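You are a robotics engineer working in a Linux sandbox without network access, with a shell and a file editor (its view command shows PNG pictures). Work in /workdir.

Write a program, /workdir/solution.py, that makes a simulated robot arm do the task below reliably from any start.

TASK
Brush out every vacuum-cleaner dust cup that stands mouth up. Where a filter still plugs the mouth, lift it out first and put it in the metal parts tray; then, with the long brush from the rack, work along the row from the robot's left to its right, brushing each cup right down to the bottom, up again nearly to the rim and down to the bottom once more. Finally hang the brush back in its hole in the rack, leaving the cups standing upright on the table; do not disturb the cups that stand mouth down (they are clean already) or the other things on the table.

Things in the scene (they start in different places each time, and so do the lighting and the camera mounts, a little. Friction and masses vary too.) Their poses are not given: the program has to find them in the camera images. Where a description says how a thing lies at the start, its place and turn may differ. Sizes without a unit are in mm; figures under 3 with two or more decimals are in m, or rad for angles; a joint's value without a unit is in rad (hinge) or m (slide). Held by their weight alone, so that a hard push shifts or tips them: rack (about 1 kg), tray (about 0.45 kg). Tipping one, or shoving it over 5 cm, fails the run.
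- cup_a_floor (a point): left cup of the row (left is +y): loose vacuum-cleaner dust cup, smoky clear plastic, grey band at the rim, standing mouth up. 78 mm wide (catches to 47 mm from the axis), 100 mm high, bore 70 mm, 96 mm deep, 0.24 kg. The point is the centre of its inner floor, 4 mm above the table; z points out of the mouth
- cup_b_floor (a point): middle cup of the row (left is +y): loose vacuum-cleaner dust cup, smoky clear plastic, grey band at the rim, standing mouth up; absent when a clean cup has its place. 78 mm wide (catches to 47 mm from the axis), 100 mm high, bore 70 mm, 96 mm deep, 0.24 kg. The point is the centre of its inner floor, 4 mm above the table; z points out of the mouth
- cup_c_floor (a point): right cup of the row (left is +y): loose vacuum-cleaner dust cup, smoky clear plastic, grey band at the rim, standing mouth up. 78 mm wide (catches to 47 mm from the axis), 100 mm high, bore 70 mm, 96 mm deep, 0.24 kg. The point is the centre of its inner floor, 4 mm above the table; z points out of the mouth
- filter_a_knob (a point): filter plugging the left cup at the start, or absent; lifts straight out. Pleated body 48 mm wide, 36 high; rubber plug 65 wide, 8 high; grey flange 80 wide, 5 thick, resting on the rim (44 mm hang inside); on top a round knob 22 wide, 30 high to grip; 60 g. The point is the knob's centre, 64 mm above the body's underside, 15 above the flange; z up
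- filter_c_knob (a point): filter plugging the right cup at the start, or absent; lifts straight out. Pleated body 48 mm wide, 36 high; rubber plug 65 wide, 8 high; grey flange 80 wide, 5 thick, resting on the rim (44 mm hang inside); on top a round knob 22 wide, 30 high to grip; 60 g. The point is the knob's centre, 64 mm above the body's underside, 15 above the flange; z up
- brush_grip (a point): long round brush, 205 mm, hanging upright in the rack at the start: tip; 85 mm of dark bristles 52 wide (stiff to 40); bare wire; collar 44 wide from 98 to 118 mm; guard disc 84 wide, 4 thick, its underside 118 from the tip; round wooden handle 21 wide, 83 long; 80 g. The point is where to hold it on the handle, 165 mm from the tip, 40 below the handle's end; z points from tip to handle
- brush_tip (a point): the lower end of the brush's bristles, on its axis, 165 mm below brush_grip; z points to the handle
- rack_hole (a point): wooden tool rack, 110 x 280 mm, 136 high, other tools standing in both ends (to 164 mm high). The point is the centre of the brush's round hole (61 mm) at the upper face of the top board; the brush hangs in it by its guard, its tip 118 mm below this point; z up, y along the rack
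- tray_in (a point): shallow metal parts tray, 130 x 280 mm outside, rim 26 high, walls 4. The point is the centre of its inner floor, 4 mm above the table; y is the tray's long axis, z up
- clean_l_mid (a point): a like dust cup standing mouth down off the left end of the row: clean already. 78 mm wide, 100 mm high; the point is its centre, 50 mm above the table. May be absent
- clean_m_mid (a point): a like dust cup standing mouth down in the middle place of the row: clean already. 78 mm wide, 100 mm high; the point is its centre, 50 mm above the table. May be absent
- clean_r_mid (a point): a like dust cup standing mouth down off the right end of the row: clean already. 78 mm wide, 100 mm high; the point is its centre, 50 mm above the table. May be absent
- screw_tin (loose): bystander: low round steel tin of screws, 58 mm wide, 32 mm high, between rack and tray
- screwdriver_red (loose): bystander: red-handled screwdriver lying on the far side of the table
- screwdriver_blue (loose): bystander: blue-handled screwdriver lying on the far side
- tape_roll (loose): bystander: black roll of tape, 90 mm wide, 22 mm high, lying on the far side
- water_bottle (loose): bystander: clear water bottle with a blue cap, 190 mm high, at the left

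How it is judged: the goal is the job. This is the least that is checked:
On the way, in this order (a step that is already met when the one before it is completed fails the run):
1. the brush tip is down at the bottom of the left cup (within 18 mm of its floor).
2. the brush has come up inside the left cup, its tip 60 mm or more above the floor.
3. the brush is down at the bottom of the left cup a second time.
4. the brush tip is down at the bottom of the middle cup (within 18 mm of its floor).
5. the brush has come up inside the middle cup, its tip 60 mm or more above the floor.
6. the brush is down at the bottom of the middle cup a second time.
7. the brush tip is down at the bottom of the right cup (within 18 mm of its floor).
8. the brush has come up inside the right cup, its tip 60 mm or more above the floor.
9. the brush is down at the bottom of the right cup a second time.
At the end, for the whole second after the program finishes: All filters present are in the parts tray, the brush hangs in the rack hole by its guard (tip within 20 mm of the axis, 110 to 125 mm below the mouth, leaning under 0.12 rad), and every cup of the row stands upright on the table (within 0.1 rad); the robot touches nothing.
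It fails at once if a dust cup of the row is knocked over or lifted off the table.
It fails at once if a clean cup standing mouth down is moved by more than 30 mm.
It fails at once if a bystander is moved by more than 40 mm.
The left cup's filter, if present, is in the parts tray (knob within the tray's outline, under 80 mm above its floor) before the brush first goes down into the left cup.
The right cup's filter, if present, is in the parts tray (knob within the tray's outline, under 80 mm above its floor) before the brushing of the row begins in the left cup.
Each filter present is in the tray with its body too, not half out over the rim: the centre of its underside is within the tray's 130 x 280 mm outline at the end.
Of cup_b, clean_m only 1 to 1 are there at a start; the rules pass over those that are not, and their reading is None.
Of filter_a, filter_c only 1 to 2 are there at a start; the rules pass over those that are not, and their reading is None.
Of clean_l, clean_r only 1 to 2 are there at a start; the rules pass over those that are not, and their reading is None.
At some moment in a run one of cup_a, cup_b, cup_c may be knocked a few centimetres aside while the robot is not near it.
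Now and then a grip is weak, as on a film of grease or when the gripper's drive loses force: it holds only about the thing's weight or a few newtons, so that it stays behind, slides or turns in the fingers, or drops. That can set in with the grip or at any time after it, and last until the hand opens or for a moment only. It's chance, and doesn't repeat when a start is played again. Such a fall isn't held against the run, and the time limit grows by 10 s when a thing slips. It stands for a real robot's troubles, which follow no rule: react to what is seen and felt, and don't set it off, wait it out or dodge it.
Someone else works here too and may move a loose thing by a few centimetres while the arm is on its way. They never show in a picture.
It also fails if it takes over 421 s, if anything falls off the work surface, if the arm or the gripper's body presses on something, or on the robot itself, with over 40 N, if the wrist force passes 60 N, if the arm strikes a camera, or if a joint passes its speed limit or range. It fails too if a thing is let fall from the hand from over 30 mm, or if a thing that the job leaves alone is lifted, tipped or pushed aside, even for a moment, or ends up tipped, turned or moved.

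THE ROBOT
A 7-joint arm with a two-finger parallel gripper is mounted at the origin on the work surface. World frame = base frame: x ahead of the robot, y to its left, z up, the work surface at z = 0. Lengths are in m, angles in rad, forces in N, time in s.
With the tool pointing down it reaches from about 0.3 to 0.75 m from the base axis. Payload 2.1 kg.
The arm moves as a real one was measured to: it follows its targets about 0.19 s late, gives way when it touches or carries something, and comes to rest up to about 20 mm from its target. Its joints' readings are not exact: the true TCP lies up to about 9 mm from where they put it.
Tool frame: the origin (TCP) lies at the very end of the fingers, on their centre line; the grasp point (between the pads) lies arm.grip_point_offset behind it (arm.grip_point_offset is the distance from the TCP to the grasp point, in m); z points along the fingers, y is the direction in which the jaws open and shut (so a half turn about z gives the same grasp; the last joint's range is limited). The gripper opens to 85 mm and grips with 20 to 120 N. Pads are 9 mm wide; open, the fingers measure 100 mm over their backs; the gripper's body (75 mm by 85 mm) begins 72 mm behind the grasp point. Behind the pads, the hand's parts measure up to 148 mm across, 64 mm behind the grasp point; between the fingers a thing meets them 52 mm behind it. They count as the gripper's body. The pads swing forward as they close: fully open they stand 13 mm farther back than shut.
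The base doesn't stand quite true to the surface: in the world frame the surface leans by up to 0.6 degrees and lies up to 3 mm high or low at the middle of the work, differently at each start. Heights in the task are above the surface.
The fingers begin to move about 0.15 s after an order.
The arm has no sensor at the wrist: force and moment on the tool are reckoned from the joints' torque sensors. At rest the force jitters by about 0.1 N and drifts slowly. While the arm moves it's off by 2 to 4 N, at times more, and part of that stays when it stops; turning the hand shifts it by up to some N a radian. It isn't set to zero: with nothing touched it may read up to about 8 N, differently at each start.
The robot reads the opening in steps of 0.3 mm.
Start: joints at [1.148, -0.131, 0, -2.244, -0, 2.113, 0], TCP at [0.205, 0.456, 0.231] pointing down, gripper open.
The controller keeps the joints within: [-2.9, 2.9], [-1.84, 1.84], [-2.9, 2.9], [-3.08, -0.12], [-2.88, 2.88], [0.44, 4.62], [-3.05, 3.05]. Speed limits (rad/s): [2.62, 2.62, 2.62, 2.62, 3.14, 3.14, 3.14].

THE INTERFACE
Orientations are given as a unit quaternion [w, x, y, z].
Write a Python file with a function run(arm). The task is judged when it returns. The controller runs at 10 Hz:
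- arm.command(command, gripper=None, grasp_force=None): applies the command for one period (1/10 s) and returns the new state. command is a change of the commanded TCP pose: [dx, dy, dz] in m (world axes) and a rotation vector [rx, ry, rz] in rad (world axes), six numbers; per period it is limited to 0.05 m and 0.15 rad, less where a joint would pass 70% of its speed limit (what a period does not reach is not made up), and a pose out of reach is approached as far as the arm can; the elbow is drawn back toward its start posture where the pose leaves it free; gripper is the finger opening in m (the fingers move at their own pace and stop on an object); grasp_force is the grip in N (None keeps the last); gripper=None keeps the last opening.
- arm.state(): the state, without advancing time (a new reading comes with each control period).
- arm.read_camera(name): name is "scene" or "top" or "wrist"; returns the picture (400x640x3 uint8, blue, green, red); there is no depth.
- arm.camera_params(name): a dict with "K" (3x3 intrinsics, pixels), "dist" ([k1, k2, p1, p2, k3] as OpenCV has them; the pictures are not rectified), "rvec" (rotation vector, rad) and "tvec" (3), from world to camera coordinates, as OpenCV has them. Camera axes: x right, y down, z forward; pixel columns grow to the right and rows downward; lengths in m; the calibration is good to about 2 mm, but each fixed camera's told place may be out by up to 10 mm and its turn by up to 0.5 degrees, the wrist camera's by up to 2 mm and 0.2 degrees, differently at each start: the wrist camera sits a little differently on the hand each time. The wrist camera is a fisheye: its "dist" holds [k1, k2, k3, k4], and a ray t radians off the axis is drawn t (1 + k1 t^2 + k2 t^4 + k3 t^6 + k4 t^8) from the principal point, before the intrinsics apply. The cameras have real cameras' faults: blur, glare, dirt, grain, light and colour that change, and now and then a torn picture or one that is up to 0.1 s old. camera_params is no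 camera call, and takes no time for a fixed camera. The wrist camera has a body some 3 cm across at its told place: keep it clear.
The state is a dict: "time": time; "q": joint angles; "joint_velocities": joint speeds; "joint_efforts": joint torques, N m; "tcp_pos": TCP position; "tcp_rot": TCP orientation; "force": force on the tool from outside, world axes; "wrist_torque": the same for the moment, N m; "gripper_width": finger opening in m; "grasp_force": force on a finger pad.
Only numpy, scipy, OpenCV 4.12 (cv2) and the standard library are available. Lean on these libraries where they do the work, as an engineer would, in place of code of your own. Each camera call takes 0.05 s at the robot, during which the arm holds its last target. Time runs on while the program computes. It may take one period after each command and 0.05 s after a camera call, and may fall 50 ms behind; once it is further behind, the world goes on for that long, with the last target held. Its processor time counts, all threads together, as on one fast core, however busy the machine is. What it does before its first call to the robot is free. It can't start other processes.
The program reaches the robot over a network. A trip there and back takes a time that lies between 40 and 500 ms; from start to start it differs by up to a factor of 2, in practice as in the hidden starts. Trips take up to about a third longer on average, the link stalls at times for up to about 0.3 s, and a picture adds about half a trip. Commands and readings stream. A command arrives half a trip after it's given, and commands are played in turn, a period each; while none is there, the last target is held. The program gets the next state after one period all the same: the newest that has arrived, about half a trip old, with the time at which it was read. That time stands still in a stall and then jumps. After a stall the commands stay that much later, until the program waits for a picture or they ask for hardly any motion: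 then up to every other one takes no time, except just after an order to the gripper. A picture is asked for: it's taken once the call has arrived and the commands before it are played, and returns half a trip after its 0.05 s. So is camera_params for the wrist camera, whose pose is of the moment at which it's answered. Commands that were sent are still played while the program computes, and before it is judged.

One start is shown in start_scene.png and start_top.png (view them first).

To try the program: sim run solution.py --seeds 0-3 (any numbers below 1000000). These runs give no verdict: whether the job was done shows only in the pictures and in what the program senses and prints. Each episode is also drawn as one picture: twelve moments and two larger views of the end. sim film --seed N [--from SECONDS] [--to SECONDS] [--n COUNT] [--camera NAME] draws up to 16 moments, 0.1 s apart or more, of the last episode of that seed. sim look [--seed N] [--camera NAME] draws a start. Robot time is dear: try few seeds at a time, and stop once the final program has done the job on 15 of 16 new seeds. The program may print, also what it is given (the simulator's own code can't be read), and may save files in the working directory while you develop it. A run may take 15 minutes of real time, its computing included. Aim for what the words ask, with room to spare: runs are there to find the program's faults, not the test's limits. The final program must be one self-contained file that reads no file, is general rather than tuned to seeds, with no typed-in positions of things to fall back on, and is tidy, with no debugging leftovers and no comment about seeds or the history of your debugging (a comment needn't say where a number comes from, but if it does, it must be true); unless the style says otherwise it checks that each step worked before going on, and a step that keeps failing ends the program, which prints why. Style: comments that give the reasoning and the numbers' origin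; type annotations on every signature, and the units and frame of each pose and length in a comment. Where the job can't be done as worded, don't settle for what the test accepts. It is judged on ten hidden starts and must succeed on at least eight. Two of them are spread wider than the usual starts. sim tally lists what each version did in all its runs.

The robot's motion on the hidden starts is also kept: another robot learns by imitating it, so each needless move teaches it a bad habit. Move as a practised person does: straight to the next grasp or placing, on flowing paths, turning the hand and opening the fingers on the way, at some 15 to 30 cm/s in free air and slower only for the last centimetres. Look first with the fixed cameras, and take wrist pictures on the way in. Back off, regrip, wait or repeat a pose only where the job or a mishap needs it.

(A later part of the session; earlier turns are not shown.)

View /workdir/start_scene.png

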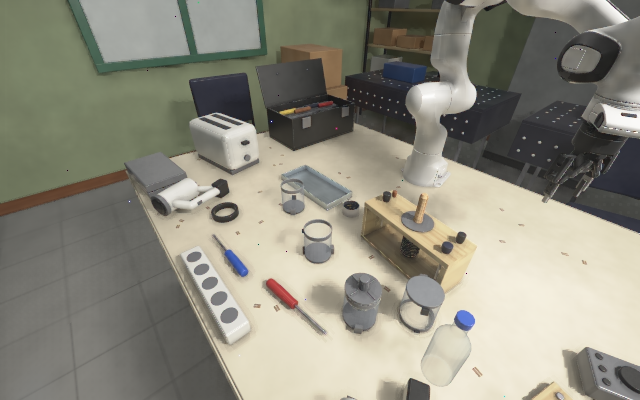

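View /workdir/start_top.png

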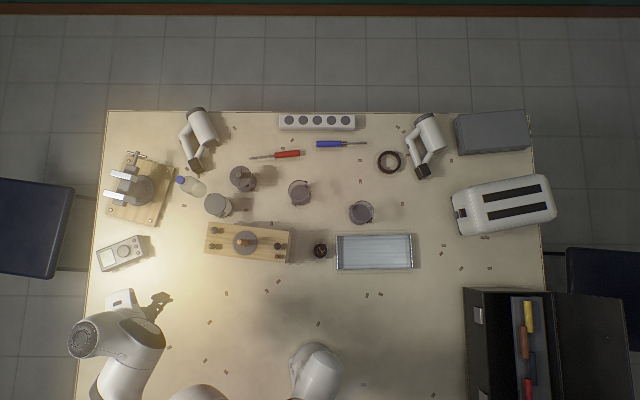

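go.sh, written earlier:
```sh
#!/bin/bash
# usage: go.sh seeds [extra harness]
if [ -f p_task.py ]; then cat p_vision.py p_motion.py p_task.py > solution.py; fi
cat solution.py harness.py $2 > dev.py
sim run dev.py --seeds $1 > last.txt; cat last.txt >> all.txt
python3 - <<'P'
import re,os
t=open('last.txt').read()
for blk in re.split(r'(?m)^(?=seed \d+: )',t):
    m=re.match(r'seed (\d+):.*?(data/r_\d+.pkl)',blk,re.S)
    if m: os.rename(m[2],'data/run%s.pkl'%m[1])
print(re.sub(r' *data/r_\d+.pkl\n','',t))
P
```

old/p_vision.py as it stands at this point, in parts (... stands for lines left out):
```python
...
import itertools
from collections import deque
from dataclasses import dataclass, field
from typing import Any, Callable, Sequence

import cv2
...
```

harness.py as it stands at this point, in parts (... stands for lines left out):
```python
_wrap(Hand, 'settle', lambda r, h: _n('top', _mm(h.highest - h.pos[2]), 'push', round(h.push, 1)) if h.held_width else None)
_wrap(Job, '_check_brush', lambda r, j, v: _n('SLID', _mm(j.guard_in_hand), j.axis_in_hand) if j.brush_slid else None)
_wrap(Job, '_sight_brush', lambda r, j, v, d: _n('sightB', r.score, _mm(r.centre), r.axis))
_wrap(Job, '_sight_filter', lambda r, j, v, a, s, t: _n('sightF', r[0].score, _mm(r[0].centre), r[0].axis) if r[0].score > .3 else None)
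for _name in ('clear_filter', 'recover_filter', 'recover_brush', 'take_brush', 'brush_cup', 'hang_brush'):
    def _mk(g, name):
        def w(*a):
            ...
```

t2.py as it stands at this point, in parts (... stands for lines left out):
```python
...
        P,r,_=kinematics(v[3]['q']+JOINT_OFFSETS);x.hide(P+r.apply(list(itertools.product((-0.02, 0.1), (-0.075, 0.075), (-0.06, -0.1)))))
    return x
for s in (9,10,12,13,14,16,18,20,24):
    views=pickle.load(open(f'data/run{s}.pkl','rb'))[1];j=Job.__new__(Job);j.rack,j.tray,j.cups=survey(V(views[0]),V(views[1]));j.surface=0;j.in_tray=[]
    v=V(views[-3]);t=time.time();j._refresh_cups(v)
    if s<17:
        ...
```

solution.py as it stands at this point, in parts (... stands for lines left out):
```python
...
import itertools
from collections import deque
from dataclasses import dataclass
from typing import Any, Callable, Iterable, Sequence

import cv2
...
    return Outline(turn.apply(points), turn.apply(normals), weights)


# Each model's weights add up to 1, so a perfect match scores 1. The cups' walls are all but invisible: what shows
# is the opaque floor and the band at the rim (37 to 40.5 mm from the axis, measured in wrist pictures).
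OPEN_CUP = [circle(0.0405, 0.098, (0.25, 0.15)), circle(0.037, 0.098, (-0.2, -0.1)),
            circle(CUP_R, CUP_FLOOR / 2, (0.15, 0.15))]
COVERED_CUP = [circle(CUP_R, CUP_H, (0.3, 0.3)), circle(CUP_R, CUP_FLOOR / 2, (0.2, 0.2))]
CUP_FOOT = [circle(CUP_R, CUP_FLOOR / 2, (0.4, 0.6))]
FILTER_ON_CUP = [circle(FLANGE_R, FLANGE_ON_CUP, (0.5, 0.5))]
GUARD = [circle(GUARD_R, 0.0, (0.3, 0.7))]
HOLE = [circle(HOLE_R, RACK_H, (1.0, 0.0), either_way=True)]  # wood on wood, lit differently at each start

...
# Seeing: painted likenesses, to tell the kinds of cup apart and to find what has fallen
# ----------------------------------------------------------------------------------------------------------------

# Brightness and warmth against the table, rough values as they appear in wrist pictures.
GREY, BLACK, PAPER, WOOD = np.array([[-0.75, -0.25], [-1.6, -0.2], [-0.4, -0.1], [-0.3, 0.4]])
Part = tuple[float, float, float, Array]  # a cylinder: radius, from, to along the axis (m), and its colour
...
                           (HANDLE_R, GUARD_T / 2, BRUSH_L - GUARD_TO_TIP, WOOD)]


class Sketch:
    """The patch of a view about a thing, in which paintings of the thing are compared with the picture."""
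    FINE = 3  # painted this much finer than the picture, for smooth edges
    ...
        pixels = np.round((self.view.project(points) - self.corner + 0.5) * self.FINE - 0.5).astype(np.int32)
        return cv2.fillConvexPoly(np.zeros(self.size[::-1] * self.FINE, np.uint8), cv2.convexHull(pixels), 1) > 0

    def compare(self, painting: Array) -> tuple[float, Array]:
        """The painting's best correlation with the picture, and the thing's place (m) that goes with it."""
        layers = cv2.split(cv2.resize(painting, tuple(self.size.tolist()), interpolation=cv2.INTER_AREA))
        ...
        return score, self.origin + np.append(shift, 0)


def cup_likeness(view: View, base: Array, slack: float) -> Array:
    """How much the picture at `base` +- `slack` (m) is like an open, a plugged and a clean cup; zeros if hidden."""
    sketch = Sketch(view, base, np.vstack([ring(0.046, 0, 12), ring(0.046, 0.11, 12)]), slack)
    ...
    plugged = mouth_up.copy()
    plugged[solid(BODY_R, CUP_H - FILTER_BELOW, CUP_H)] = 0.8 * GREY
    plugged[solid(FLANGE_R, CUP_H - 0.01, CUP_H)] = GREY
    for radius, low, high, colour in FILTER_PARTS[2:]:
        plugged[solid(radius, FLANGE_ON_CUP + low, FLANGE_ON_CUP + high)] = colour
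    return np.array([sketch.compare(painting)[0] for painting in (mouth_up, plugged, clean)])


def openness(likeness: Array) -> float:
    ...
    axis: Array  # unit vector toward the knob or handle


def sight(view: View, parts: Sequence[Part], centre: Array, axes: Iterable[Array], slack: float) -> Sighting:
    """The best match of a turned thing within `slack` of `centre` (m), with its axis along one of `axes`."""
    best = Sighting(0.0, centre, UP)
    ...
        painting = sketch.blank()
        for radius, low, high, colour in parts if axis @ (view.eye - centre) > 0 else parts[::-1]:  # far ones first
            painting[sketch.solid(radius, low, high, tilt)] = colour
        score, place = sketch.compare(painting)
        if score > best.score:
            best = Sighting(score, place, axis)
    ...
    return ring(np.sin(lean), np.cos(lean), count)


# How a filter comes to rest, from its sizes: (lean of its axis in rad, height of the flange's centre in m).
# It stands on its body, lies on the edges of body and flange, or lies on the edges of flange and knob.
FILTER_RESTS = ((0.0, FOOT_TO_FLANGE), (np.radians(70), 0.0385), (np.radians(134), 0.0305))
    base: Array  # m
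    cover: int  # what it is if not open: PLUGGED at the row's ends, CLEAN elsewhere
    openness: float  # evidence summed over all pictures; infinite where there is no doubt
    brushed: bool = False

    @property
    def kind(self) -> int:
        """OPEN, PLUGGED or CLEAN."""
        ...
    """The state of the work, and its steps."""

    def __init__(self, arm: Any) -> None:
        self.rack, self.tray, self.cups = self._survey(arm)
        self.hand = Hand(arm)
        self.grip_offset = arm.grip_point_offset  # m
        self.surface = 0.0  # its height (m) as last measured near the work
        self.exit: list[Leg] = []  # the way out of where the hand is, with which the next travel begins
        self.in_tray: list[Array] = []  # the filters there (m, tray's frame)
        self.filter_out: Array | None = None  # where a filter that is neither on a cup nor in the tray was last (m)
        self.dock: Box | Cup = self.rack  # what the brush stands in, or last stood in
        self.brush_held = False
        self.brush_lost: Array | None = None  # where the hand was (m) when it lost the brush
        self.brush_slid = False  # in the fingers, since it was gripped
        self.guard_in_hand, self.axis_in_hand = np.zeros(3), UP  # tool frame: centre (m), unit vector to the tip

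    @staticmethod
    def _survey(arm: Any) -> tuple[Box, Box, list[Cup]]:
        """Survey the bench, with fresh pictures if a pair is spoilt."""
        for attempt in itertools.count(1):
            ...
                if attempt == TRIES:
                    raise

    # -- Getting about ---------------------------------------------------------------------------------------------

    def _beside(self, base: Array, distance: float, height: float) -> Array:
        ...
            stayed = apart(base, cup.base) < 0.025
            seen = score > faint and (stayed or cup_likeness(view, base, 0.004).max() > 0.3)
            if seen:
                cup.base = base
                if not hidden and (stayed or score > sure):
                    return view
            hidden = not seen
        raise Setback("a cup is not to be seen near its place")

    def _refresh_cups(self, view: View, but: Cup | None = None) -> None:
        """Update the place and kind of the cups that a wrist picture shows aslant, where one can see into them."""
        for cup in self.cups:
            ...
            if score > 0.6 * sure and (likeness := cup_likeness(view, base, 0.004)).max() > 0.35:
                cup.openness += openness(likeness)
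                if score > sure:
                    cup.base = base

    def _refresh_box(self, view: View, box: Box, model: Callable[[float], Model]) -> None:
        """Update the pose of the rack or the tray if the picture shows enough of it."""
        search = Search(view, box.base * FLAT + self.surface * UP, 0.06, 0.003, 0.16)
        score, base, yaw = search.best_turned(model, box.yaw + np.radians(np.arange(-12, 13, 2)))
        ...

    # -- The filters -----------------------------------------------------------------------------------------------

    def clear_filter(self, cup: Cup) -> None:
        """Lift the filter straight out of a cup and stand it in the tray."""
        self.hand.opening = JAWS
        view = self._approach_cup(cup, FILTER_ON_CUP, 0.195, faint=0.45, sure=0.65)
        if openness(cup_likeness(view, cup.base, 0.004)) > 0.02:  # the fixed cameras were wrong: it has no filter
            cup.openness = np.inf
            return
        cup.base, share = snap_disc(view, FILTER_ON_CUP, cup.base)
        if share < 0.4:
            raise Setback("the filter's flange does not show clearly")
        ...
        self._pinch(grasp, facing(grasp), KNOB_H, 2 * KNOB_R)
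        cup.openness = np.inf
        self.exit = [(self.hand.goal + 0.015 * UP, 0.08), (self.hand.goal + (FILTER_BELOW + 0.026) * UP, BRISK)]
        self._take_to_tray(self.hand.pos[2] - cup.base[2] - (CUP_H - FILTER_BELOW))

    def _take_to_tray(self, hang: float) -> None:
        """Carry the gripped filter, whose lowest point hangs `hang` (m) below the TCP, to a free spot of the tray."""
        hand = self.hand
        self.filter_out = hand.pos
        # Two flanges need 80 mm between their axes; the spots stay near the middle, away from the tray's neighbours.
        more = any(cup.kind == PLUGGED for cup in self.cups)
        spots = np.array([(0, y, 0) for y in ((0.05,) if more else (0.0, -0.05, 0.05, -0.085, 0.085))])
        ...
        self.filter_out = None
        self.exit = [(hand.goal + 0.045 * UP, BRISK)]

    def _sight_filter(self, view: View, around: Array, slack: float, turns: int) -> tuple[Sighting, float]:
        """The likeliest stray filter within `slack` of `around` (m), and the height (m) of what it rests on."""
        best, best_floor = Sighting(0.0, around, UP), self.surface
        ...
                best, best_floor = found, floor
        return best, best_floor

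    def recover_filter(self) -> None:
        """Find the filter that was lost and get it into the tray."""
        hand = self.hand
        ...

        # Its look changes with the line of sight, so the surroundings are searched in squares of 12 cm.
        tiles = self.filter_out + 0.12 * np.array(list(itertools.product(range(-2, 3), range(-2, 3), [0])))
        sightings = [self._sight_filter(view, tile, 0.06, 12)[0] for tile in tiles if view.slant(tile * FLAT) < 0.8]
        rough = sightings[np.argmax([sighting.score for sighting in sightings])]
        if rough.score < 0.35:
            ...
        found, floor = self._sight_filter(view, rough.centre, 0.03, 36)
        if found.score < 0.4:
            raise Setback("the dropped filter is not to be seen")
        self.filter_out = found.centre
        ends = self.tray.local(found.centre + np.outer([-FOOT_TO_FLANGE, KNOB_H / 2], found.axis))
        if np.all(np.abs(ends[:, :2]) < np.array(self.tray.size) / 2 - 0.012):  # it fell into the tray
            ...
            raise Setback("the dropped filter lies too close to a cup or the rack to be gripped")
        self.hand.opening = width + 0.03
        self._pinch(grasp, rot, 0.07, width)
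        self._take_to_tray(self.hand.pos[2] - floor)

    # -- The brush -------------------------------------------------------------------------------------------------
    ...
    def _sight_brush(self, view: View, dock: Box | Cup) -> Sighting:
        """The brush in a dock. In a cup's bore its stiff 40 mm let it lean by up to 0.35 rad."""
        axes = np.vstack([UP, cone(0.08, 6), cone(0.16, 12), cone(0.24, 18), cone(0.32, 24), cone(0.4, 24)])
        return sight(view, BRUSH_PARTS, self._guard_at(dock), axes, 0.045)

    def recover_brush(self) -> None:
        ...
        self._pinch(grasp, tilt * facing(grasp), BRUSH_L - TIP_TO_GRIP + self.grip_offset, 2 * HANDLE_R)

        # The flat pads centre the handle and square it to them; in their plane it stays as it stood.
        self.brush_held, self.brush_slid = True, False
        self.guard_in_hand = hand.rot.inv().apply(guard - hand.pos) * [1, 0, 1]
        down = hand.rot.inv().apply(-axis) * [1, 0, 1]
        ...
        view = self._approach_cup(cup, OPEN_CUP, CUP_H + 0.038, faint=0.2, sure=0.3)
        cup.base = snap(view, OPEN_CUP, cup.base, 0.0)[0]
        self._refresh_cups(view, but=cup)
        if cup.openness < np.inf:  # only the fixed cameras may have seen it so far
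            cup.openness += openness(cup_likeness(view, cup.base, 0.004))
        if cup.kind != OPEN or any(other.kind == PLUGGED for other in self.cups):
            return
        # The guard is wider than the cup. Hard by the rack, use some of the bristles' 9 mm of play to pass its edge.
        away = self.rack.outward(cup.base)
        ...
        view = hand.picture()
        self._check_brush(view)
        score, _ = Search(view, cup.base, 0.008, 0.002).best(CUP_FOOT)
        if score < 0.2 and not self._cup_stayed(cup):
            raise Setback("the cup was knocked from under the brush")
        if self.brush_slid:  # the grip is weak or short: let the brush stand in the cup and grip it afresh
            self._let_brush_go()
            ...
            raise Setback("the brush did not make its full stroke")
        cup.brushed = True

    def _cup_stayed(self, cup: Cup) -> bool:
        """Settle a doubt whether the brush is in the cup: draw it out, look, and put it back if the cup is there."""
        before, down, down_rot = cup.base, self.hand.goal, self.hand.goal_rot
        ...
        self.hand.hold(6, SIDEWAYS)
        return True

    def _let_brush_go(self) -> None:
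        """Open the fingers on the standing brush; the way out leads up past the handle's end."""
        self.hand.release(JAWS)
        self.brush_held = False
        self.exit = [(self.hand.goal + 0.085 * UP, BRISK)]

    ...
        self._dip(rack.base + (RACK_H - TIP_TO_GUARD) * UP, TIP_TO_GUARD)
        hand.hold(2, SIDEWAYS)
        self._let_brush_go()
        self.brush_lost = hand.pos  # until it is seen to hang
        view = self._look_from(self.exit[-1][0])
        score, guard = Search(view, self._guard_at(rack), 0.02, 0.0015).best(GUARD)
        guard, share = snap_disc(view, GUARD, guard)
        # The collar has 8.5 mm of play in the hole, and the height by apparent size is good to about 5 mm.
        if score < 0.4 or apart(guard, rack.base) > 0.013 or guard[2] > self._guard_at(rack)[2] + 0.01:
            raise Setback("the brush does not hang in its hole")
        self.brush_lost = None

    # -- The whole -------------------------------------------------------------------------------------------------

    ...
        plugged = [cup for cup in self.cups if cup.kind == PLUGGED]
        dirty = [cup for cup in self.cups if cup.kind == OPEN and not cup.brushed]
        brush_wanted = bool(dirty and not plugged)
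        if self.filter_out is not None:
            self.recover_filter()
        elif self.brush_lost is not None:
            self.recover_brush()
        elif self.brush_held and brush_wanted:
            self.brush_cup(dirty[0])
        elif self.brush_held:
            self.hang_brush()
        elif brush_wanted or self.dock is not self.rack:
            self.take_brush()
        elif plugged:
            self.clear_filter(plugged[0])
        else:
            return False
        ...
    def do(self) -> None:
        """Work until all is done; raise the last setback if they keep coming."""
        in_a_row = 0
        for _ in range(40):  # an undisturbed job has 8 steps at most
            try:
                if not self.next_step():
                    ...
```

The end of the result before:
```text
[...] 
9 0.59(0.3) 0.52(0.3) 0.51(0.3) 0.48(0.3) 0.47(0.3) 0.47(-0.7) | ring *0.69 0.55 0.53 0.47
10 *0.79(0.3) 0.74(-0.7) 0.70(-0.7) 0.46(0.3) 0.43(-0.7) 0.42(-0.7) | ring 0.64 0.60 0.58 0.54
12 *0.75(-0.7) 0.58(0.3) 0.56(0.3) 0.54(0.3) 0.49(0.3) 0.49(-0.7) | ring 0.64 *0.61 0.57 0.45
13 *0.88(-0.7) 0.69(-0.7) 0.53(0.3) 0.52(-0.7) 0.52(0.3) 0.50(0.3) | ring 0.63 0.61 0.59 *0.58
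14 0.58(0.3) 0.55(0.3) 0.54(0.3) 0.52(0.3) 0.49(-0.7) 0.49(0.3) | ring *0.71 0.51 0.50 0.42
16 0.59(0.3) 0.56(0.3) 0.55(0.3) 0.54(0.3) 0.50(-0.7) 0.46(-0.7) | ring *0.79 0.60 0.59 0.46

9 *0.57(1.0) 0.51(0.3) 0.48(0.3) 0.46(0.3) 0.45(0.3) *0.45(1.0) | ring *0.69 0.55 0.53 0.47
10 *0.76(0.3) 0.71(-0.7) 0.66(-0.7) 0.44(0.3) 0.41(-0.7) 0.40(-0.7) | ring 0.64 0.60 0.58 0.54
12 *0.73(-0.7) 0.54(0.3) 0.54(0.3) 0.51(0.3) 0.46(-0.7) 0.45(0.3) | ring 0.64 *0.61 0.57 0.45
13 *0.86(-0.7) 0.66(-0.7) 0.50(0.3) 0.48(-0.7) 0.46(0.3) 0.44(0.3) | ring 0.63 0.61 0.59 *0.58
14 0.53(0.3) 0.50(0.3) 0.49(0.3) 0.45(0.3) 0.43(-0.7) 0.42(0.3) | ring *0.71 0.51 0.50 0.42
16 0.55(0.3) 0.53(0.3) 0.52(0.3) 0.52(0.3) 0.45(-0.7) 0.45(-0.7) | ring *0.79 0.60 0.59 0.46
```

```bash
cd /workdir; cat > t4.py <<'E'
from solution import *
import pickle
np.set_printoptions(precision=2,suppress=True,linewidth=200)
def V(v):
    x=View(*v[:3])
    if v[2]:
        P,r,_=kinematics(v[3]['q']+JOINT_OFFSETS);x.hide(P+r.apply(list(itertools.product((-0.02, 0.1), (-0.075, 0.075), (-0.06, -0.1)))))
        if v[3]['grasp_force']>5:x.hide(P+np.vstack([ring(.044,-.024),ring(.027,-.144)]))
    return x
INNER=[circle(.0365,.098,(-.6,-.4))]
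res={0:[],1:[],2:[]}
for s in (1,2,4,5,6,7,9,10,12,13,14,16,18,20,21,23,24,25):
    views=pickle.load(open(f'data/run{s}.pkl','rb'))[1];j=Job.__new__(Job);j.rack,j.tray,j.cups=survey(V(views[0]),V(views[1]));j.surface=0
    for raw in views[2:]:
        if not raw[2]: continue
        st=raw[3];v=V(raw);z=st['tcp_pos'][2];held=st['grasp_force']>5
        if not((held and z>.27) or (not held and .18<z<.215)): continue
        for c in j.cups:
            if v.slant(c.base+.1*UP)>.3: continue
            k=c.kind if not(held and c.kind==PLUGGED) else OPEN
            sc,b=j._find_cup(v,c,OPEN_CUP if held else FILTER_ON_CUP,.09 if k!=CLEAN else .02)
            if sc<.2: continue
            b=snap(v,OPEN_CUP if held else FILTER_ON_CUP,b,0)[0]
            res[k].append((Search(v,b,0,.001).best(INNER)[0],openness(cup_likeness(v,b,.004))))
for k in res: r=np.array(res[k]);print('OFD'[k],np.sort(r[:,0]),'\n',np.sort(r[:,1]))
E
python3 t4.py
```

```text
O [-0.36 -0.28 -0.2  -0.19 -0.14 -0.14 -0.12 -0.1  -0.08 -0.07 -0.05 -0.05 -0.05 -0.04 -0.03 -0.02 -0.01  0.01  0.02  0.04  0.05  0.07  0.1   0.1 ] 
 [-0.15 -0.05 -0.04 -0.01 -0.01 -0.   -0.    0.    0.01  0.01  0.02  0.02  0.02  0.03  0.03  0.04  0.04  0.04  0.05  0.06  0.07  0.09  0.1   0.12]
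F [-0.54 -0.45 -0.43 -0.4  -0.4  -0.4  -0.39 -0.39 -0.38 -0.37 -0.36 -0.35 -0.35 -0.33 -0.32 -0.32 -0.31 -0.28 -0.25 -0.23 -0.21 -0.14] 
 [-0.25 -0.25 -0.24 -0.24 -0.23 -0.23 -0.23 -0.22 -0.21 -0.21 -0.21 -0.21 -0.21 -0.2  -0.2  -0.2  -0.19 -0.19 -0.17 -0.16 -0.16 -0.15]
Traceback (most recent call last):
  File "/workdir/t4.py", line 25, in <module>
    for k in res: r=np.array(res[k]);print('OFD'[k],np.sort(r[:,0]),'\n',np.sort(r[:,1]))
                                                            ~^^^^^
IndexError: too many indices for array: array is 1-dimensional, but 2 were indexed
```

```bash
cd /workdir; python3 - <<'E'
s=open('t4.py').read()
s=s.replace("res={0","""def thru(v,b):
    P=b+np.vstack([ring(r,CUP_H) for r in(.02,.024,.028,.031,.0335)]);rays=P-v.eye;hit=v.eye+rays*((b[2]-v.eye[2])/rays[:,2])[:,None];d=apart(hit,b)
    L=v.sample(v.layers,P[None])[0];ok=v.sample(v.clear,P[None])[0]>.9;a,c=ok&(d>.043),ok&(d<.035)
    return tuple(np.median(L[a],0)-np.median(L[c],0))+(a.sum(),) if a.sum()>5 and c.sum()>5 else (9,9,0)
res={0""").replace("(Search(v,b,0,.001).best(INNER)[0],openness(cup_likeness(v,b,.004)))","thru(v,b)").replace("for k in res: r=np.array(res[k]);print('OFD'[k],np.sort(r[:,0]),'\\n',np.sort(r[:,1]))","for k in (0,1): r=np.array(res[k]);print('OFD'[k]);print(r[np.argsort(r[:,1])].T)").replace("(1,2,4","(3,8,1,2,4")
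open('t4.py','w').write(s)
E
python3 t4.py
```

```text
O
[[  0.32   0.14  -0.17   0.75   0.08   0.33   0.42   0.35   0.29   0.35   0.46   0.48   0.28   0.27   0.33   0.36   0.45   0.49   0.28   0.34   0.57   0.44   0.39   0.46]
 [  0.02   0.02   0.06   0.06   0.08   0.09   0.09   0.1    0.1    0.11   0.11   0.11   0.11   0.12   0.14   0.15   0.15   0.15   0.16   0.17   0.17   0.17   0.19   0.21]
 [149.    47.    51.   153.    51.    47.    43.    39.    54.    45.    41.    46.    43.    56.    52.    54.    51.    43.    84.    36.    50.    54.    56.    80.  ]]
F
[[  0.24  -0.05   0.14  -0.     0.24   0.14   0.14   0.25   0.06   0.12   0.11   0.27   0.22  -0.01   0.12   0.13   0.17   0.06   0.16   0.31   0.17   0.15   0.23   0.13   0.1    0.05   0.29]
 [ -0.04  -0.03  -0.03  -0.03  -0.01  -0.    -0.    -0.     0.     0.     0.     0.     0.     0.01   0.01   0.01   0.01   0.01   0.01   0.01   0.01   0.02   0.02   0.02   0.04   0.13   0.13]
 [162.   172.   120.   168.   104.   213.   132.   166.   138.   118.   157.   119.   163.   124.   116.   126.   114.   169.   166.   173.   143.   177.   117.   163.   154.    46.   166.  ]]
```

```bash
cd /workdir; cat > ed.py <<'E'
import sys
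s=open('solution.py').read()
def rep(a,b,n=1):
    global s
    assert s.count(a)>=1,a
    assert n!=1 or s.count(a)==1,('multi',a)
    s=s.replace(a,b)
def between(a,b,new):
    global s
    i=s.index(a);j=s.index(b,i);s=s[:i]+new+s[j:]
def save(): open('solution.py','w').write(s)
E
python3 - <<'E'
import ed
from ed import *
between('# Brightness and warmth against the table','class Sketch','''# Brightness and warmth against the table, roughly as they appear in wrist pictures.
GREY, BLACK, PAPER, WOOD = np.array([[-0.55, -0.17], [-1.7, -0.08], [-0.15, -0.04], [-0.2, 0.3]])
Part = tuple[float, float, float, Array]  # a cylinder: radius, from, to along the axis (m), and its colour
FILTER_PARTS: list[Part] = [
    (BODY_R, -FOOT_TO_FLANGE, -0.0105, PAPER),
    (0.0325, -0.0105, -FLANGE_T / 2, BLACK),  # the rubber plug
    (FLANGE_R, -FLANGE_T / 2, -0.002, GREY * [2.2, 1]),  # the flange's underside is in shade
    (FLANGE_R, -0.002, FLANGE_T / 2, GREY),
    (KNOB_R + 0.002, FLANGE_T / 2, KNOB_H, GREY * [1.35, 1]),  # and so is the knob's side
    (KNOB_R, KNOB_H, KNOB_H + FLANGE_T / 2, GREY)]
BRUSH_PARTS: list[Part] = [
    (GUARD_R, -GUARD_T / 2, GUARD_T / 2, GREY),
    (HANDLE_R, GUARD_T / 2, BRUSH_L - GUARD_TO_TIP, WOOD)]


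''')
between('    def compare(self','def cup_likeness','''    def correlation(self, layers: list[Array]) -> Array:
        """The match (up to 1) at each shift, whatever the contrast: a smudge on the lens does not spoil it."""
        return np.mean([
            cv2.matchTemplate(patch, self._detail(cv2.GaussianBlur(layer, (0, 0), blur)), cv2.TM_CCOEFF_NORMED)
            for patch, layer, blur in zip(self.patches, layers, (0.8, 1.2))], axis=0)

    def agreement(self, layers: list[Array]) -> Array:
        """The match (up to 1) at each shift if the contrast must be right too, which is stricter among clutter."""
        mask = cv2.dilate(np.float32(layers[0] != 0), np.ones((5, 5)))
        gains = np.float32([1, 2])  # warmth varies less than brightness
        painted = self._detail(cv2.GaussianBlur(np.dstack(layers), (0, 0), 1.2)) * gains * mask[..., None]
        seen = cv2.GaussianBlur(np.dstack(self.patches), (0, 0), 0.9) * gains  # blurs the pleats away
        energy = cv2.matchTemplate(np.sum(seen ** 2, axis=2), mask, cv2.TM_CCORR) + np.sum(painted ** 2)
        return 2 * cv2.matchTemplate(seen, painted, cv2.TM_CCORR) / energy

    def compare(self, painting: Array, strict: bool = False) -> tuple[float, Array]:
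        """The painting's best match with the picture, and the thing's place (m) that goes with it."""
        layers = cv2.split(cv2.resize(painting, tuple(self.size.tolist()), interpolation=cv2.INTER_AREA))
        _, score, _, peak = cv2.minMaxLoc(self.agreement(layers) if strict else self.correlation(layers))
        here, *ahead = self.view.project(self.origin + 0.01 * np.array([[0, 0, 0], [1, 0, 0], [0, 1, 0]]))
        shift = 0.01 * np.linalg.solve(np.transpose(ahead - here), np.subtract(peak, self.play))
        return score, self.origin + np.append(shift, 0)


''')
rep('FILTER_PARTS[2:]','FILTER_PARTS[3:]')
rep('''def sight(view: View, parts: Sequence[Part], centre: Array, axes: Iterable[Array], slack: float) -> Sighting:''','''def sight(view: View, parts: Sequence[Part], centre: Array, axes: Array, slack: float, strict: bool) -> Sighting:''')
rep('sketch.compare(painting)\n        if score','sketch.compare(painting, strict)\n        if score')
rep('Callable, Iterable, Sequence','Callable, Sequence')
rep('axes, 0.045)','axes, 0.045, strict=False)')
between('# How a filter comes to rest','\n\n# ------','''# How a fallen filter lies, worked out from its sizes: (lean of its axis in rad, height of the flange's centre in m).
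# It rests on the edges of body and flange, or on those of flange and knob.
FILTER_LIES = ((np.radians(70), 0.0385), (np.radians(134), 0.0305))


def sight_filter(view: View, around: Array, slack: float, turns: int) -> list[Sighting]:
    """For each way to rest, the best match of a loose filter on a floor within `slack` of its point `around` (m)."""
    standing = Search(view, around + FOOT_TO_FLANGE * UP, slack, 0.002).best(LOOSE_FILTER)
    return [Sighting(*standing, UP)] + [sight(view, FILTER_PARTS, around + height * UP, cone(lean, turns), slack, True)
                                        for lean, height in FILTER_LIES]
''')
rep("# Each model's weights add up to 1, so a perfect match scores 1. The cups' walls are all but invisible: what shows\n# is the opaque floor and the band at the rim (37 to 40.5 mm from the axis, measured in wrist pictures).",
"# Each model's weights (squared where they go either way) add up to 1, so a perfect match scores 1. Of a cup only the\n# opaque floor and the band at the rim (37 to 40.5 mm from the axis, measured in wrist pictures) show well.")
rep('GUARD = [circle','LOOSE_FILTER = [circle(FLANGE_R, 0.0, (0.84, 0.0), either_way=True),  # perhaps grey on grey, in the tray\n                circle(KNOB_R, KNOB_H, (0.55, 0.0), either_way=True)]\nGUARD = [circle')
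rep('''    brushed: bool = False
''','''    brushed: bool = False
    missed_at: Array | None = None  # its base (m) when the brush last seemed to have missed it
''')
rep('''        self.rack, self.tray, self.cups = self._survey(arm)
''','''        self.top, self.rack, self.tray, self.cups = self._survey(arm)
''')
between('    def _survey(','    # -- Getting','''    def _survey(arm: Any) -> tuple[View, Box, Box, list[Cup]]:
        """The top view and the layout, from fresh pictures if a pair is spoilt."""
        for attempt in itertools.count(1):
            top, scene = (View(arm.read_camera(name), arm.camera_params(name)) for name in ("top", "scene"))
            try:
                return top, *survey(top, scene)
            except Setback:
                if attempt == TRIES:
                    raise

''')
rep('''        self.dock: Box''','''        self.filter_hang = 0.0  # how far (m) the lowest point of a held filter is below the TCP
        self.dock: Box''')
rep('''        self.brush_held = False
        self.brush_lost: Array''','''        self.brush_hung, self.brush_held = True, False
        self.brush_lost: Array''')
rep('''            if seen:
                cup.base = base
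                if not hidden and (stayed or score > sure):
                    return view
''','''            if seen:
                cup.base = base
                if not hidden and (stayed or score > sure):
                    return view
''')
rep('''    def _refresh_cups(''','''    def _judge_from_above(self, view: View, cup: Cup) -> None:
        """Add a hover's evidence. Straight from above open cups scored about 0 and filters under -0.15 in trials."""
        if (likeness := cup_likeness(view, cup.base, 0.004)).any():
            cup.openness += openness(likeness) + 0.08

    def _refresh_cups(''')
rep('''        if openness(cup_likeness(view, cup.base, 0.004)) > 0.02:  # the fixed cameras were wrong: it has no filter
            cup.openness = np.inf
            return
''','''        self._judge_from_above(view, cup)
        if cup.kind != PLUGGED:  # the fixed cameras were wrong
            return
''')
rep('''        if cup.openness < np.inf:  # only the fixed cameras may have seen it so far
            cup.openness += openness(cup_likeness(view, cup.base, 0.004))
        if cup.kind != OPEN or any(other.kind == PLUGGED for other in self.cups):
''','''        self._judge_from_above(view, cup)
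        if cup.kind != OPEN or any(other.kind == PLUGGED for other in self.cups):  # the fixed cameras were wrong
''')
rep('''"""Lift the filter straight out of a cup and stand it in the tray."""''','''"""Grip the filter of a cup by its knob; the way out leads straight up."""''')
rep('def clear_filter','def take_filter');rep('self.clear_filter','self.take_filter')
rep('''        self._take_to_tray(self.hand.pos[2] - cup.base[2] - (CUP_H - FILTER_BELOW))

    def _take_to_tray(self, hang: float) -> None:
        """Carry the gripped filter, whose lowest point hangs `hang` (m) below the TCP, to a free spot of the tray."""
        hand = self.hand
        self.filter_out = hand.pos
''','''        self.filter_out, self.filter_hang = grasp, self.hand.pos[2] - cup.base[2] - (CUP_H - FILTER_BELOW)

    def put_filter(self) -> None:
        """Carry the held filter to a free spot of the tray and set it down."""
        hand, hang = self.hand, self.filter_hang
''')
rep('''        self._take_to_tray(self.hand.pos[2] - floor)''','''        self.filter_hang = self.hand.pos[2] - floor''')
between('    def _sight_filter(','    def recover_filter','''    def _is_new(self, view: View, centre: Array) -> bool:
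        """Whether what a view shows at `centre` (m) is none of the round things that are accounted for."""
        known = [cup.base + z * UP for cup in self.cups for z in (0, CUP_H)]
        known += [self.tray.world(spot) + FOOT_TO_FLANGE * UP for spot in self.in_tray]
        rays = np.array(known + [self._guard_at(self.rack)]) - view.eye
        hits = view.eye + rays * ((centre[2] - view.eye[2]) / rays[:, 2])[:, None]
        # The tape and the tin pass for the black plug, but they were there from the start.
        spot, around = (self.top.sample(self.top.layers, centre + np.array([ring(radius, 0) for radius in radii]))
                        for radii in ((0.01, 0.02, 0.03, 0.04), (0.08, 0.12)))
        was_black = np.mean(spot[..., 0] < np.median(around[..., 0]) - 1.0) > 0.15
        return apart(hits, centre).min() > 0.035 and not was_black

    def _sight_filter(self, view: View, spots: Array, slack: float, turns: int) -> tuple[Sighting, float] | None:
        """The loose filter if it is within `slack` of one of `spots` (m), and the height (m) of what it rests on."""
        best, least = None, 0.58  # in trials filters scored 0.69 or more, and unknown clutter up to 0.55
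        for spot, on_rack in itertools.product(spots, (False, True)):
            floor = self.surface + on_rack * RACK_H
            if view.slant(spot * FLAT) > 0.8 or (on_rack and self.rack.distance(spot) > slack):
                continue
            for found in sight_filter(view, spot * FLAT + floor * UP, slack, turns):
                supported = on_rack == (self.rack.distance(found.centre) < 1e-6)
                if found.score > least and supported and self._is_new(view, found.centre):
                    best, least = (found, floor), found.score
        return best

''')
between('        sightings = [self._sight_filter','        self.filter_out = found.centre','''        rough = self._sight_filter(view, tiles, 0.06, 16)
        if rough:
            centre = rough[0].centre
            view = self._look_from(self._beside(centre, 0.047, centre[2] + 0.15))
        if not rough or not (close := self._sight_filter(view, centre[None], 0.03, 48)):
            self.filter_out = (self.filter_out + self.tray.base) / 2  # it flew the way that the hand was going
            raise Setback("the dropped filter is not to be seen")
        found, floor = close
''')
rep('''        if score < 0.2 and not self._cup_stayed(cup):
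            raise''','''        # If a second look has found it in the same place, it was the light that hid its foot.
        if score < 0.2 and (cup.missed_at is None or apart(cup.missed_at, cup.base) > 0.01):
            cup.missed_at = cup.base
            raise''')
between('    def _cup_stayed','    def _let_brush_go','')
rep('self.brush_held, self.brush_slid = True, False','self.brush_held, self.brush_hung, self.brush_slid = True, False, False')
rep('''        self.brush_lost = hand.pos  # until it is seen to hang
''','')
rep('''            raise Setback("the brush does not hang in its hole")
        self.brush_lost = None
''','''            raise Setback("the brush does not hang in its hole")
        self.brush_hung = True
''')
rep('''        if self.filter_out is not None:
            self.recover_filter()
''','''        if self.filter_out is not None and self.hand.held_width:
            self.put_filter()
        elif self.filter_out is not None:
            self.recover_filter()
''')
rep('brush_wanted or self.dock is not self.rack','brush_wanted or not self.brush_hung')
rep('8 steps at most','9 steps at most')
save()
s=open('harness.py').read()
s=s.replace("'clear_filter',","'take_filter', 'put_filter',").replace("_n('sightF', r[0].score, _mm(r[0].centre), r[0].axis) if r[0].score > .3 else None","_n('sightF', r[0].score, _mm(r[0].centre), r[0].axis) if r else _n('noF')")
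open('harness.py','w').write(s)
s=open('t2.py').read()
s=s.replace("j.surface=0;","j.surface=0;j.top=V(views[0]);")
s=s.replace(s[s.index("        S=sorted"):s.index("    else:")],"        r=j._sight_filter(v,tiles,.06,16);print(s,time.time()-t,r,r and v.project(r[0].centre))\n")
open('t2.py','w').write(s)
E
python3 t2.py; ./go.sh 3,8,27,28,32,34
```

```text
9 2.815474033355713 (Sighting(score=0.5910038948059082, centre=array([0.559, 0.268, 0.046]), axis=array([0., 0., 1.])), 0.0) [282.889 117.978]
10 3.186574935913086 (Sighting(score=0.780630886554718, centre=array([0.683, 0.06 , 0.038]), axis=array([0.94 , 0.   , 0.342])), 0.0) [267.924 203.527]
12 3.171475887298584 (Sighting(score=0.7414765954017639, centre=array([0.337, 0.3  , 0.03 ]), axis=array([-0.   , -0.719, -0.695])), 0.0) [342.466 195.482]
13 2.8406639099121094 (Sighting(score=0.8713499307632446, centre=array([ 0.489, -0.299,  0.03 ]), axis=array([ 0.665,  0.275, -0.695])), 0.0) [286.785  71.928]
14 2.831223964691162 (Sighting(score=0.6087669134140015, centre=array([0.357, 0.362, 0.038]), axis=array([0.   , 0.94 , 0.342])), 0.0) [295.711 202.607]
16 3.1222662925720215 (Sighting(score=0.7080872058868408, centre=array([0.522, 0.297, 0.046]), axis=array([0., 0., 1.])), 0.0) [320.713 138.967]
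18 [(0.0, [346.0, -7.0], array([0., 0., 1.])), (0.39, [325.0, 116.0], array([ 0.376, -0.101,  0.921])), (0.33, [217.0, 68.0], array([-0.337, -0.195,  0.921])), (0.0, [248.0, -4.0], array([0., 0., 1.]))] 0.6591904163360596
20 [(0.33, [293.0, 125.0], array([-0.337,  0.195,  0.921])), (0.73, [327.0, 117.0], array([ 0.182, -0.153,  0.971])), (0.37, [361.0, -14.0], array([0.222, 0.222, 0.949]))] 0.8234381675720215
24 [(0.0, [250.0, 285.0], array([0., 0., 1.])), (0.26, [280.0, 140.0], array([0.101, 0.376, 0.921])), (0.41, [325.0, 86.0], array([0.   , 0.159, 0.987])), (0.0, [361.0, -16.0], array([0., 0., 1.]))] 0.6851372718811035
seed 3: ran (64.82 s, 0.55 s of it while the program computed)
  peaks (forces smoothed over 0.04 s; joint_speed as a share of its limit): {'wrist_N': 8.36, 'joint_speed': 0.38}; upsets: ['cup_b was moved 25 mm at 4.6 s', 'cup_c knocked at 33.3 s']
  printed:
    [  2.0] D[650, 330]-inf F[671, 213]-0.19 O[707, 69]0.13 O[683, -222]0.16 D[722, -504]-inf rack [540, -285] tray [390, 270]
    [  9.0] take_filter cup 0.89 [-8, 6] | disc 0.88 z -1 | close [-1, 0, -2] 20 50
    [ 14.4] put_filter release 1.3
    [ 22.4] take_brush disc 1.0 z 134 | close [0, 2, -1] 19 49
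    [ 34.0] brush_cup cup 0.39 [0, -2] | foot 0.39 | top 88 push 4.3
    [ 43.8] brush_cup cup 0.39 [2, -4] | foot 0.38 | top 88 push 3.7
    [ 53.8] brush_cup cup 0.4 [-2, -2] | foot 0.35 | top 89 push 3.8
    [ 63.3] hang_brush hole 0.84 | release 8.0 | disc 0.97 z 135
    [ 63.3] Done: the filters are in the tray, the cups are brushed and the brush hangs in the rack.
seed 8: ran (29.01 s, 0.75 s of it while the program computed)
  peaks (forces smoothed over 0.04 s; joint_speed as a share of its limit): {'wrist_N': 4.47, 'joint_speed': 0.44}; upsets: ['cup_c knocked at 15.6 s']
  printed:
    [  1.8] D[599, 336]-inf F[527, 114]-0.14 O[692, -48]0.17 F[641, -180]-0.25 rack [365, 255] tray [430, -115]
    [  7.9] take_filter cup 0.91 [0, 10] | disc 0.83 z -1 | close [-1, 3, -1] 19 50
    [ 13.1] put_filter release -0.2
    [ 22.3] take_filter cup 0.39 [-2, 84] | cup 0.76 [110, -56] | cup 0.56 [18, -22] | cup 0.57 [4, 10] | disc 0.34 z -13
    [ 22.3] Trying again: the filter's flange does not show clearly.
    [ 24.0] take_filter cup 0.55 [-8, -8] | disc 0.34 z -11
    [ 24.0] Trying again: the filter's flange does not show clearly.
    [ 25.7] take_filter cup 0.54 [-8, -8] | disc 0.33 z -13
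    [ 25.7] Trying again: the filter's flange does not show clearly.
    [ 27.6] take_filter cup 0.56 [-10, 0] | disc 0.34 z -8
    [ 27.6] Stopped: the filter's flange does not show clearly.
seed 27: ran (60.52 s, 0.53 s of it while the program computed)
  peaks (forces smoothed over 0.04 s; joint_speed as a share of its limit): {'wrist_N': 8.56, 'joint_speed': 0.36}; upsets: ['cup_b was moved 32 mm at 3.7 s']
  printed:
    [  1.4] D[632, 348]-inf F[689, 213]-0.23 D[638, 63]-0.05 F[674, -90]-0.19 rack [545, -215] tray [525, 195]
    [  8.1] take_filter cup 0.88 [-12, 8] | disc 0.95 z 4 | close [-1, 0, -2] 20 50
    [ 12.9] put_filter release 3.5
    [ 18.5] take_filter cup 0.93 [0, 2] | disc 0.95 z 1 | close [0, 1, -2] 20 49
    [ 24.3] put_filter release 3.5
    [ 30.2] take_brush disc 1.0 z 139 | close [0, 3, -1] 19 49
    [ 41.0] brush_cup cup 0.36 [-4, -2] | foot 0.35 | top 88 push 3.9
    [ 50.3] brush_cup cup 0.42 [-4, 0] | foot 0.37 | top 86 push 3.7
    [ 59.1] hang_brush hole 0.77 | release 4.4 | disc 0.97 z 139
    [ 59.1] Done: the filters are in the tray, the cups are brushed and the brush hangs in the rack.
seed 28: ran (75.63 s, 0.7 s of it while the program computed)
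  peaks (forces smoothed over 0.04 s; joint_speed as a share of its limit): {'wrist_N': 6.95, 'joint_speed': 0.32}; upsets: ['cup_b knocked at 30.0 s']
  printed:
    [  1.6] D[575, 393]-inf F[677, 129]-0.27 O[644, -12]0.11 F[530, -228]-0.22 D[617, -342]-inf rack [540, 190] tray [390, -230]
    [  8.8] take_filter cup 0.65 [-2, -12] | disc 0.84 z 3 | close [-2, 0, 0] 19 50
    [ 14.7] put_filter release 8.3
    [ 21.2] take_filter cup 0.95 [6, -16] | disc 0.94 z 0 | close [-1, 3, -1] 20 50
    [ 26.3] put_filter release 0.3
    [ 33.0] take_brush disc 1.0 z 139 | close [0, -3, -1] 19 49
    [ 43.8] brush_cup cup 0.33 [-2, -2] | foot 0.3 | top 91 push 0.7
    [ 53.8] brush_cup cup 0.36 [-2, 6] | foot 0.36 | top 87 push 4.2
    [ 64.0] brush_cup cup 0.45 [-2, -2] | foot 0.37 | top 87 push 3.3
    [ 74.2] hang_brush hole 0.65 | release 7.5 | disc 0.91 z 138
    [ 74.2] Done: the filters are in the tray, the cups are brushed and the brush hangs in the rack.
seed 32: ran (75.68 s, 0.57 s of it while the program computed)
  peaks (forces smoothed over 0.04 s; joint_speed as a share of its limit): {'wrist_N': 7.11, 'joint_speed': 0.3}; upsets: ['cup_c knocked at 23.5 s']
  printed:
    [  1.9] F[680, 225]-0.27 O[653, 102]0.14 F[680, -135]-0.25 D[587, -372]-inf rack [520, -120] tray [475, 290]
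    [  9.3] take_filter cup 0.96 [-4, -14] | disc 0.97 z 1 | close [-2, 0, -2] 20 49
    [ 14.8] put_filter release 3.5
    [ 21.9] take_filter cup 0.95 [0, -8] | disc 0.97 z 1 | close [0, 1, -3] 20 51
    [ 28.3] put_filter release -0.6
    [ 34.7] take_brush disc 1.0 z 139 | close [-1, 2, -2] 19 49
    [ 45.6] brush_cup cup 0.43 [0, -2] | foot 0.35 | top 87 push 6.1
    [ 55.2] brush_cup cup 0.43 [-2, -2] | foot 0.32 | top 88 push 3.7
    [ 64.9] brush_cup cup 0.44 [0, -2] | foot 0.31 | top 87 push 6.2
    [ 74.2] hang_brush hole 0.91 | release 1.8 | disc 0.91 z 139
    [ 74.2] Done: the filters are in the tray, the cups are brushed and the brush hangs in the rack.
seed 34: ran (76.24 s, 1.12 s of it while the program computed)
  peaks (forces smoothed over 0.04 s; joint_speed as a share of its limit): {'wrist_N': 8.81, 'joint_speed': 0.39}
  printed:
    [  1.5] D[509, 384]-inf F[656, 276]-0.22 O[689, 3]0.21 O[530, -228]0.14 D[563, -372]-inf rack [530, 180] tray [385, -270]
    [  7.3] take_filter cup 0.77 [0, 8] | disc 0.95 z -1 | close [0, 0, -2] 19 49
    [ 14.1] put_filter release 7.8
    [ 20.6] take_brush disc 0.89 z 130 | close [1, -4, 0] 19 49
    [ 28.2] brush_cup cup 0.38 [-2, -4] | SLID [2, 0, 17] [ 0.004 -0.     1.   ] | foot 0.36 | release 1.7
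    [ 28.2] Trying again: the brush has slid in the fingers.
    [ 35.4] take_brush sightB 0.47 [650, 284, 116] [0. 0. 1.] | disc 0.88 z 122 | close [-2, -2, -5] 19 49
    [ 45.6] brush_cup cup 0.41 [0, 0] | foot 0.36 | top 90 push 4.0
    [ 55.0] brush_cup cup 0.35 [-2, 2] | foot 0.37 | top 88 push 5.6
    [ 64.6] brush_cup cup 0.46 [-4, -4] | foot 0.4 | top 88 push 3.4
    [ 74.8] hang_brush hole 0.87 | release 4.3 | disc 0.89 z 130
    [ 74.8] Done: the filters are in the tray, the cups are brushed and the brush hangs in the rack.
seed 3 drawn, picture: /workdir/pics/film_77_3.png
seed 8 drawn, picture: /workdir/pics/film_77_8.png
seed 27 drawn, picture: /workdir/pics/film_77_27.png
seed 28 drawn, picture: /workdir/pics/film_77_28.png
seed 32 drawn, picture: /workdir/pics/film_77_32.png
seed 34 drawn, picture: /workdir/pics/film_77_34.png
6 run
```

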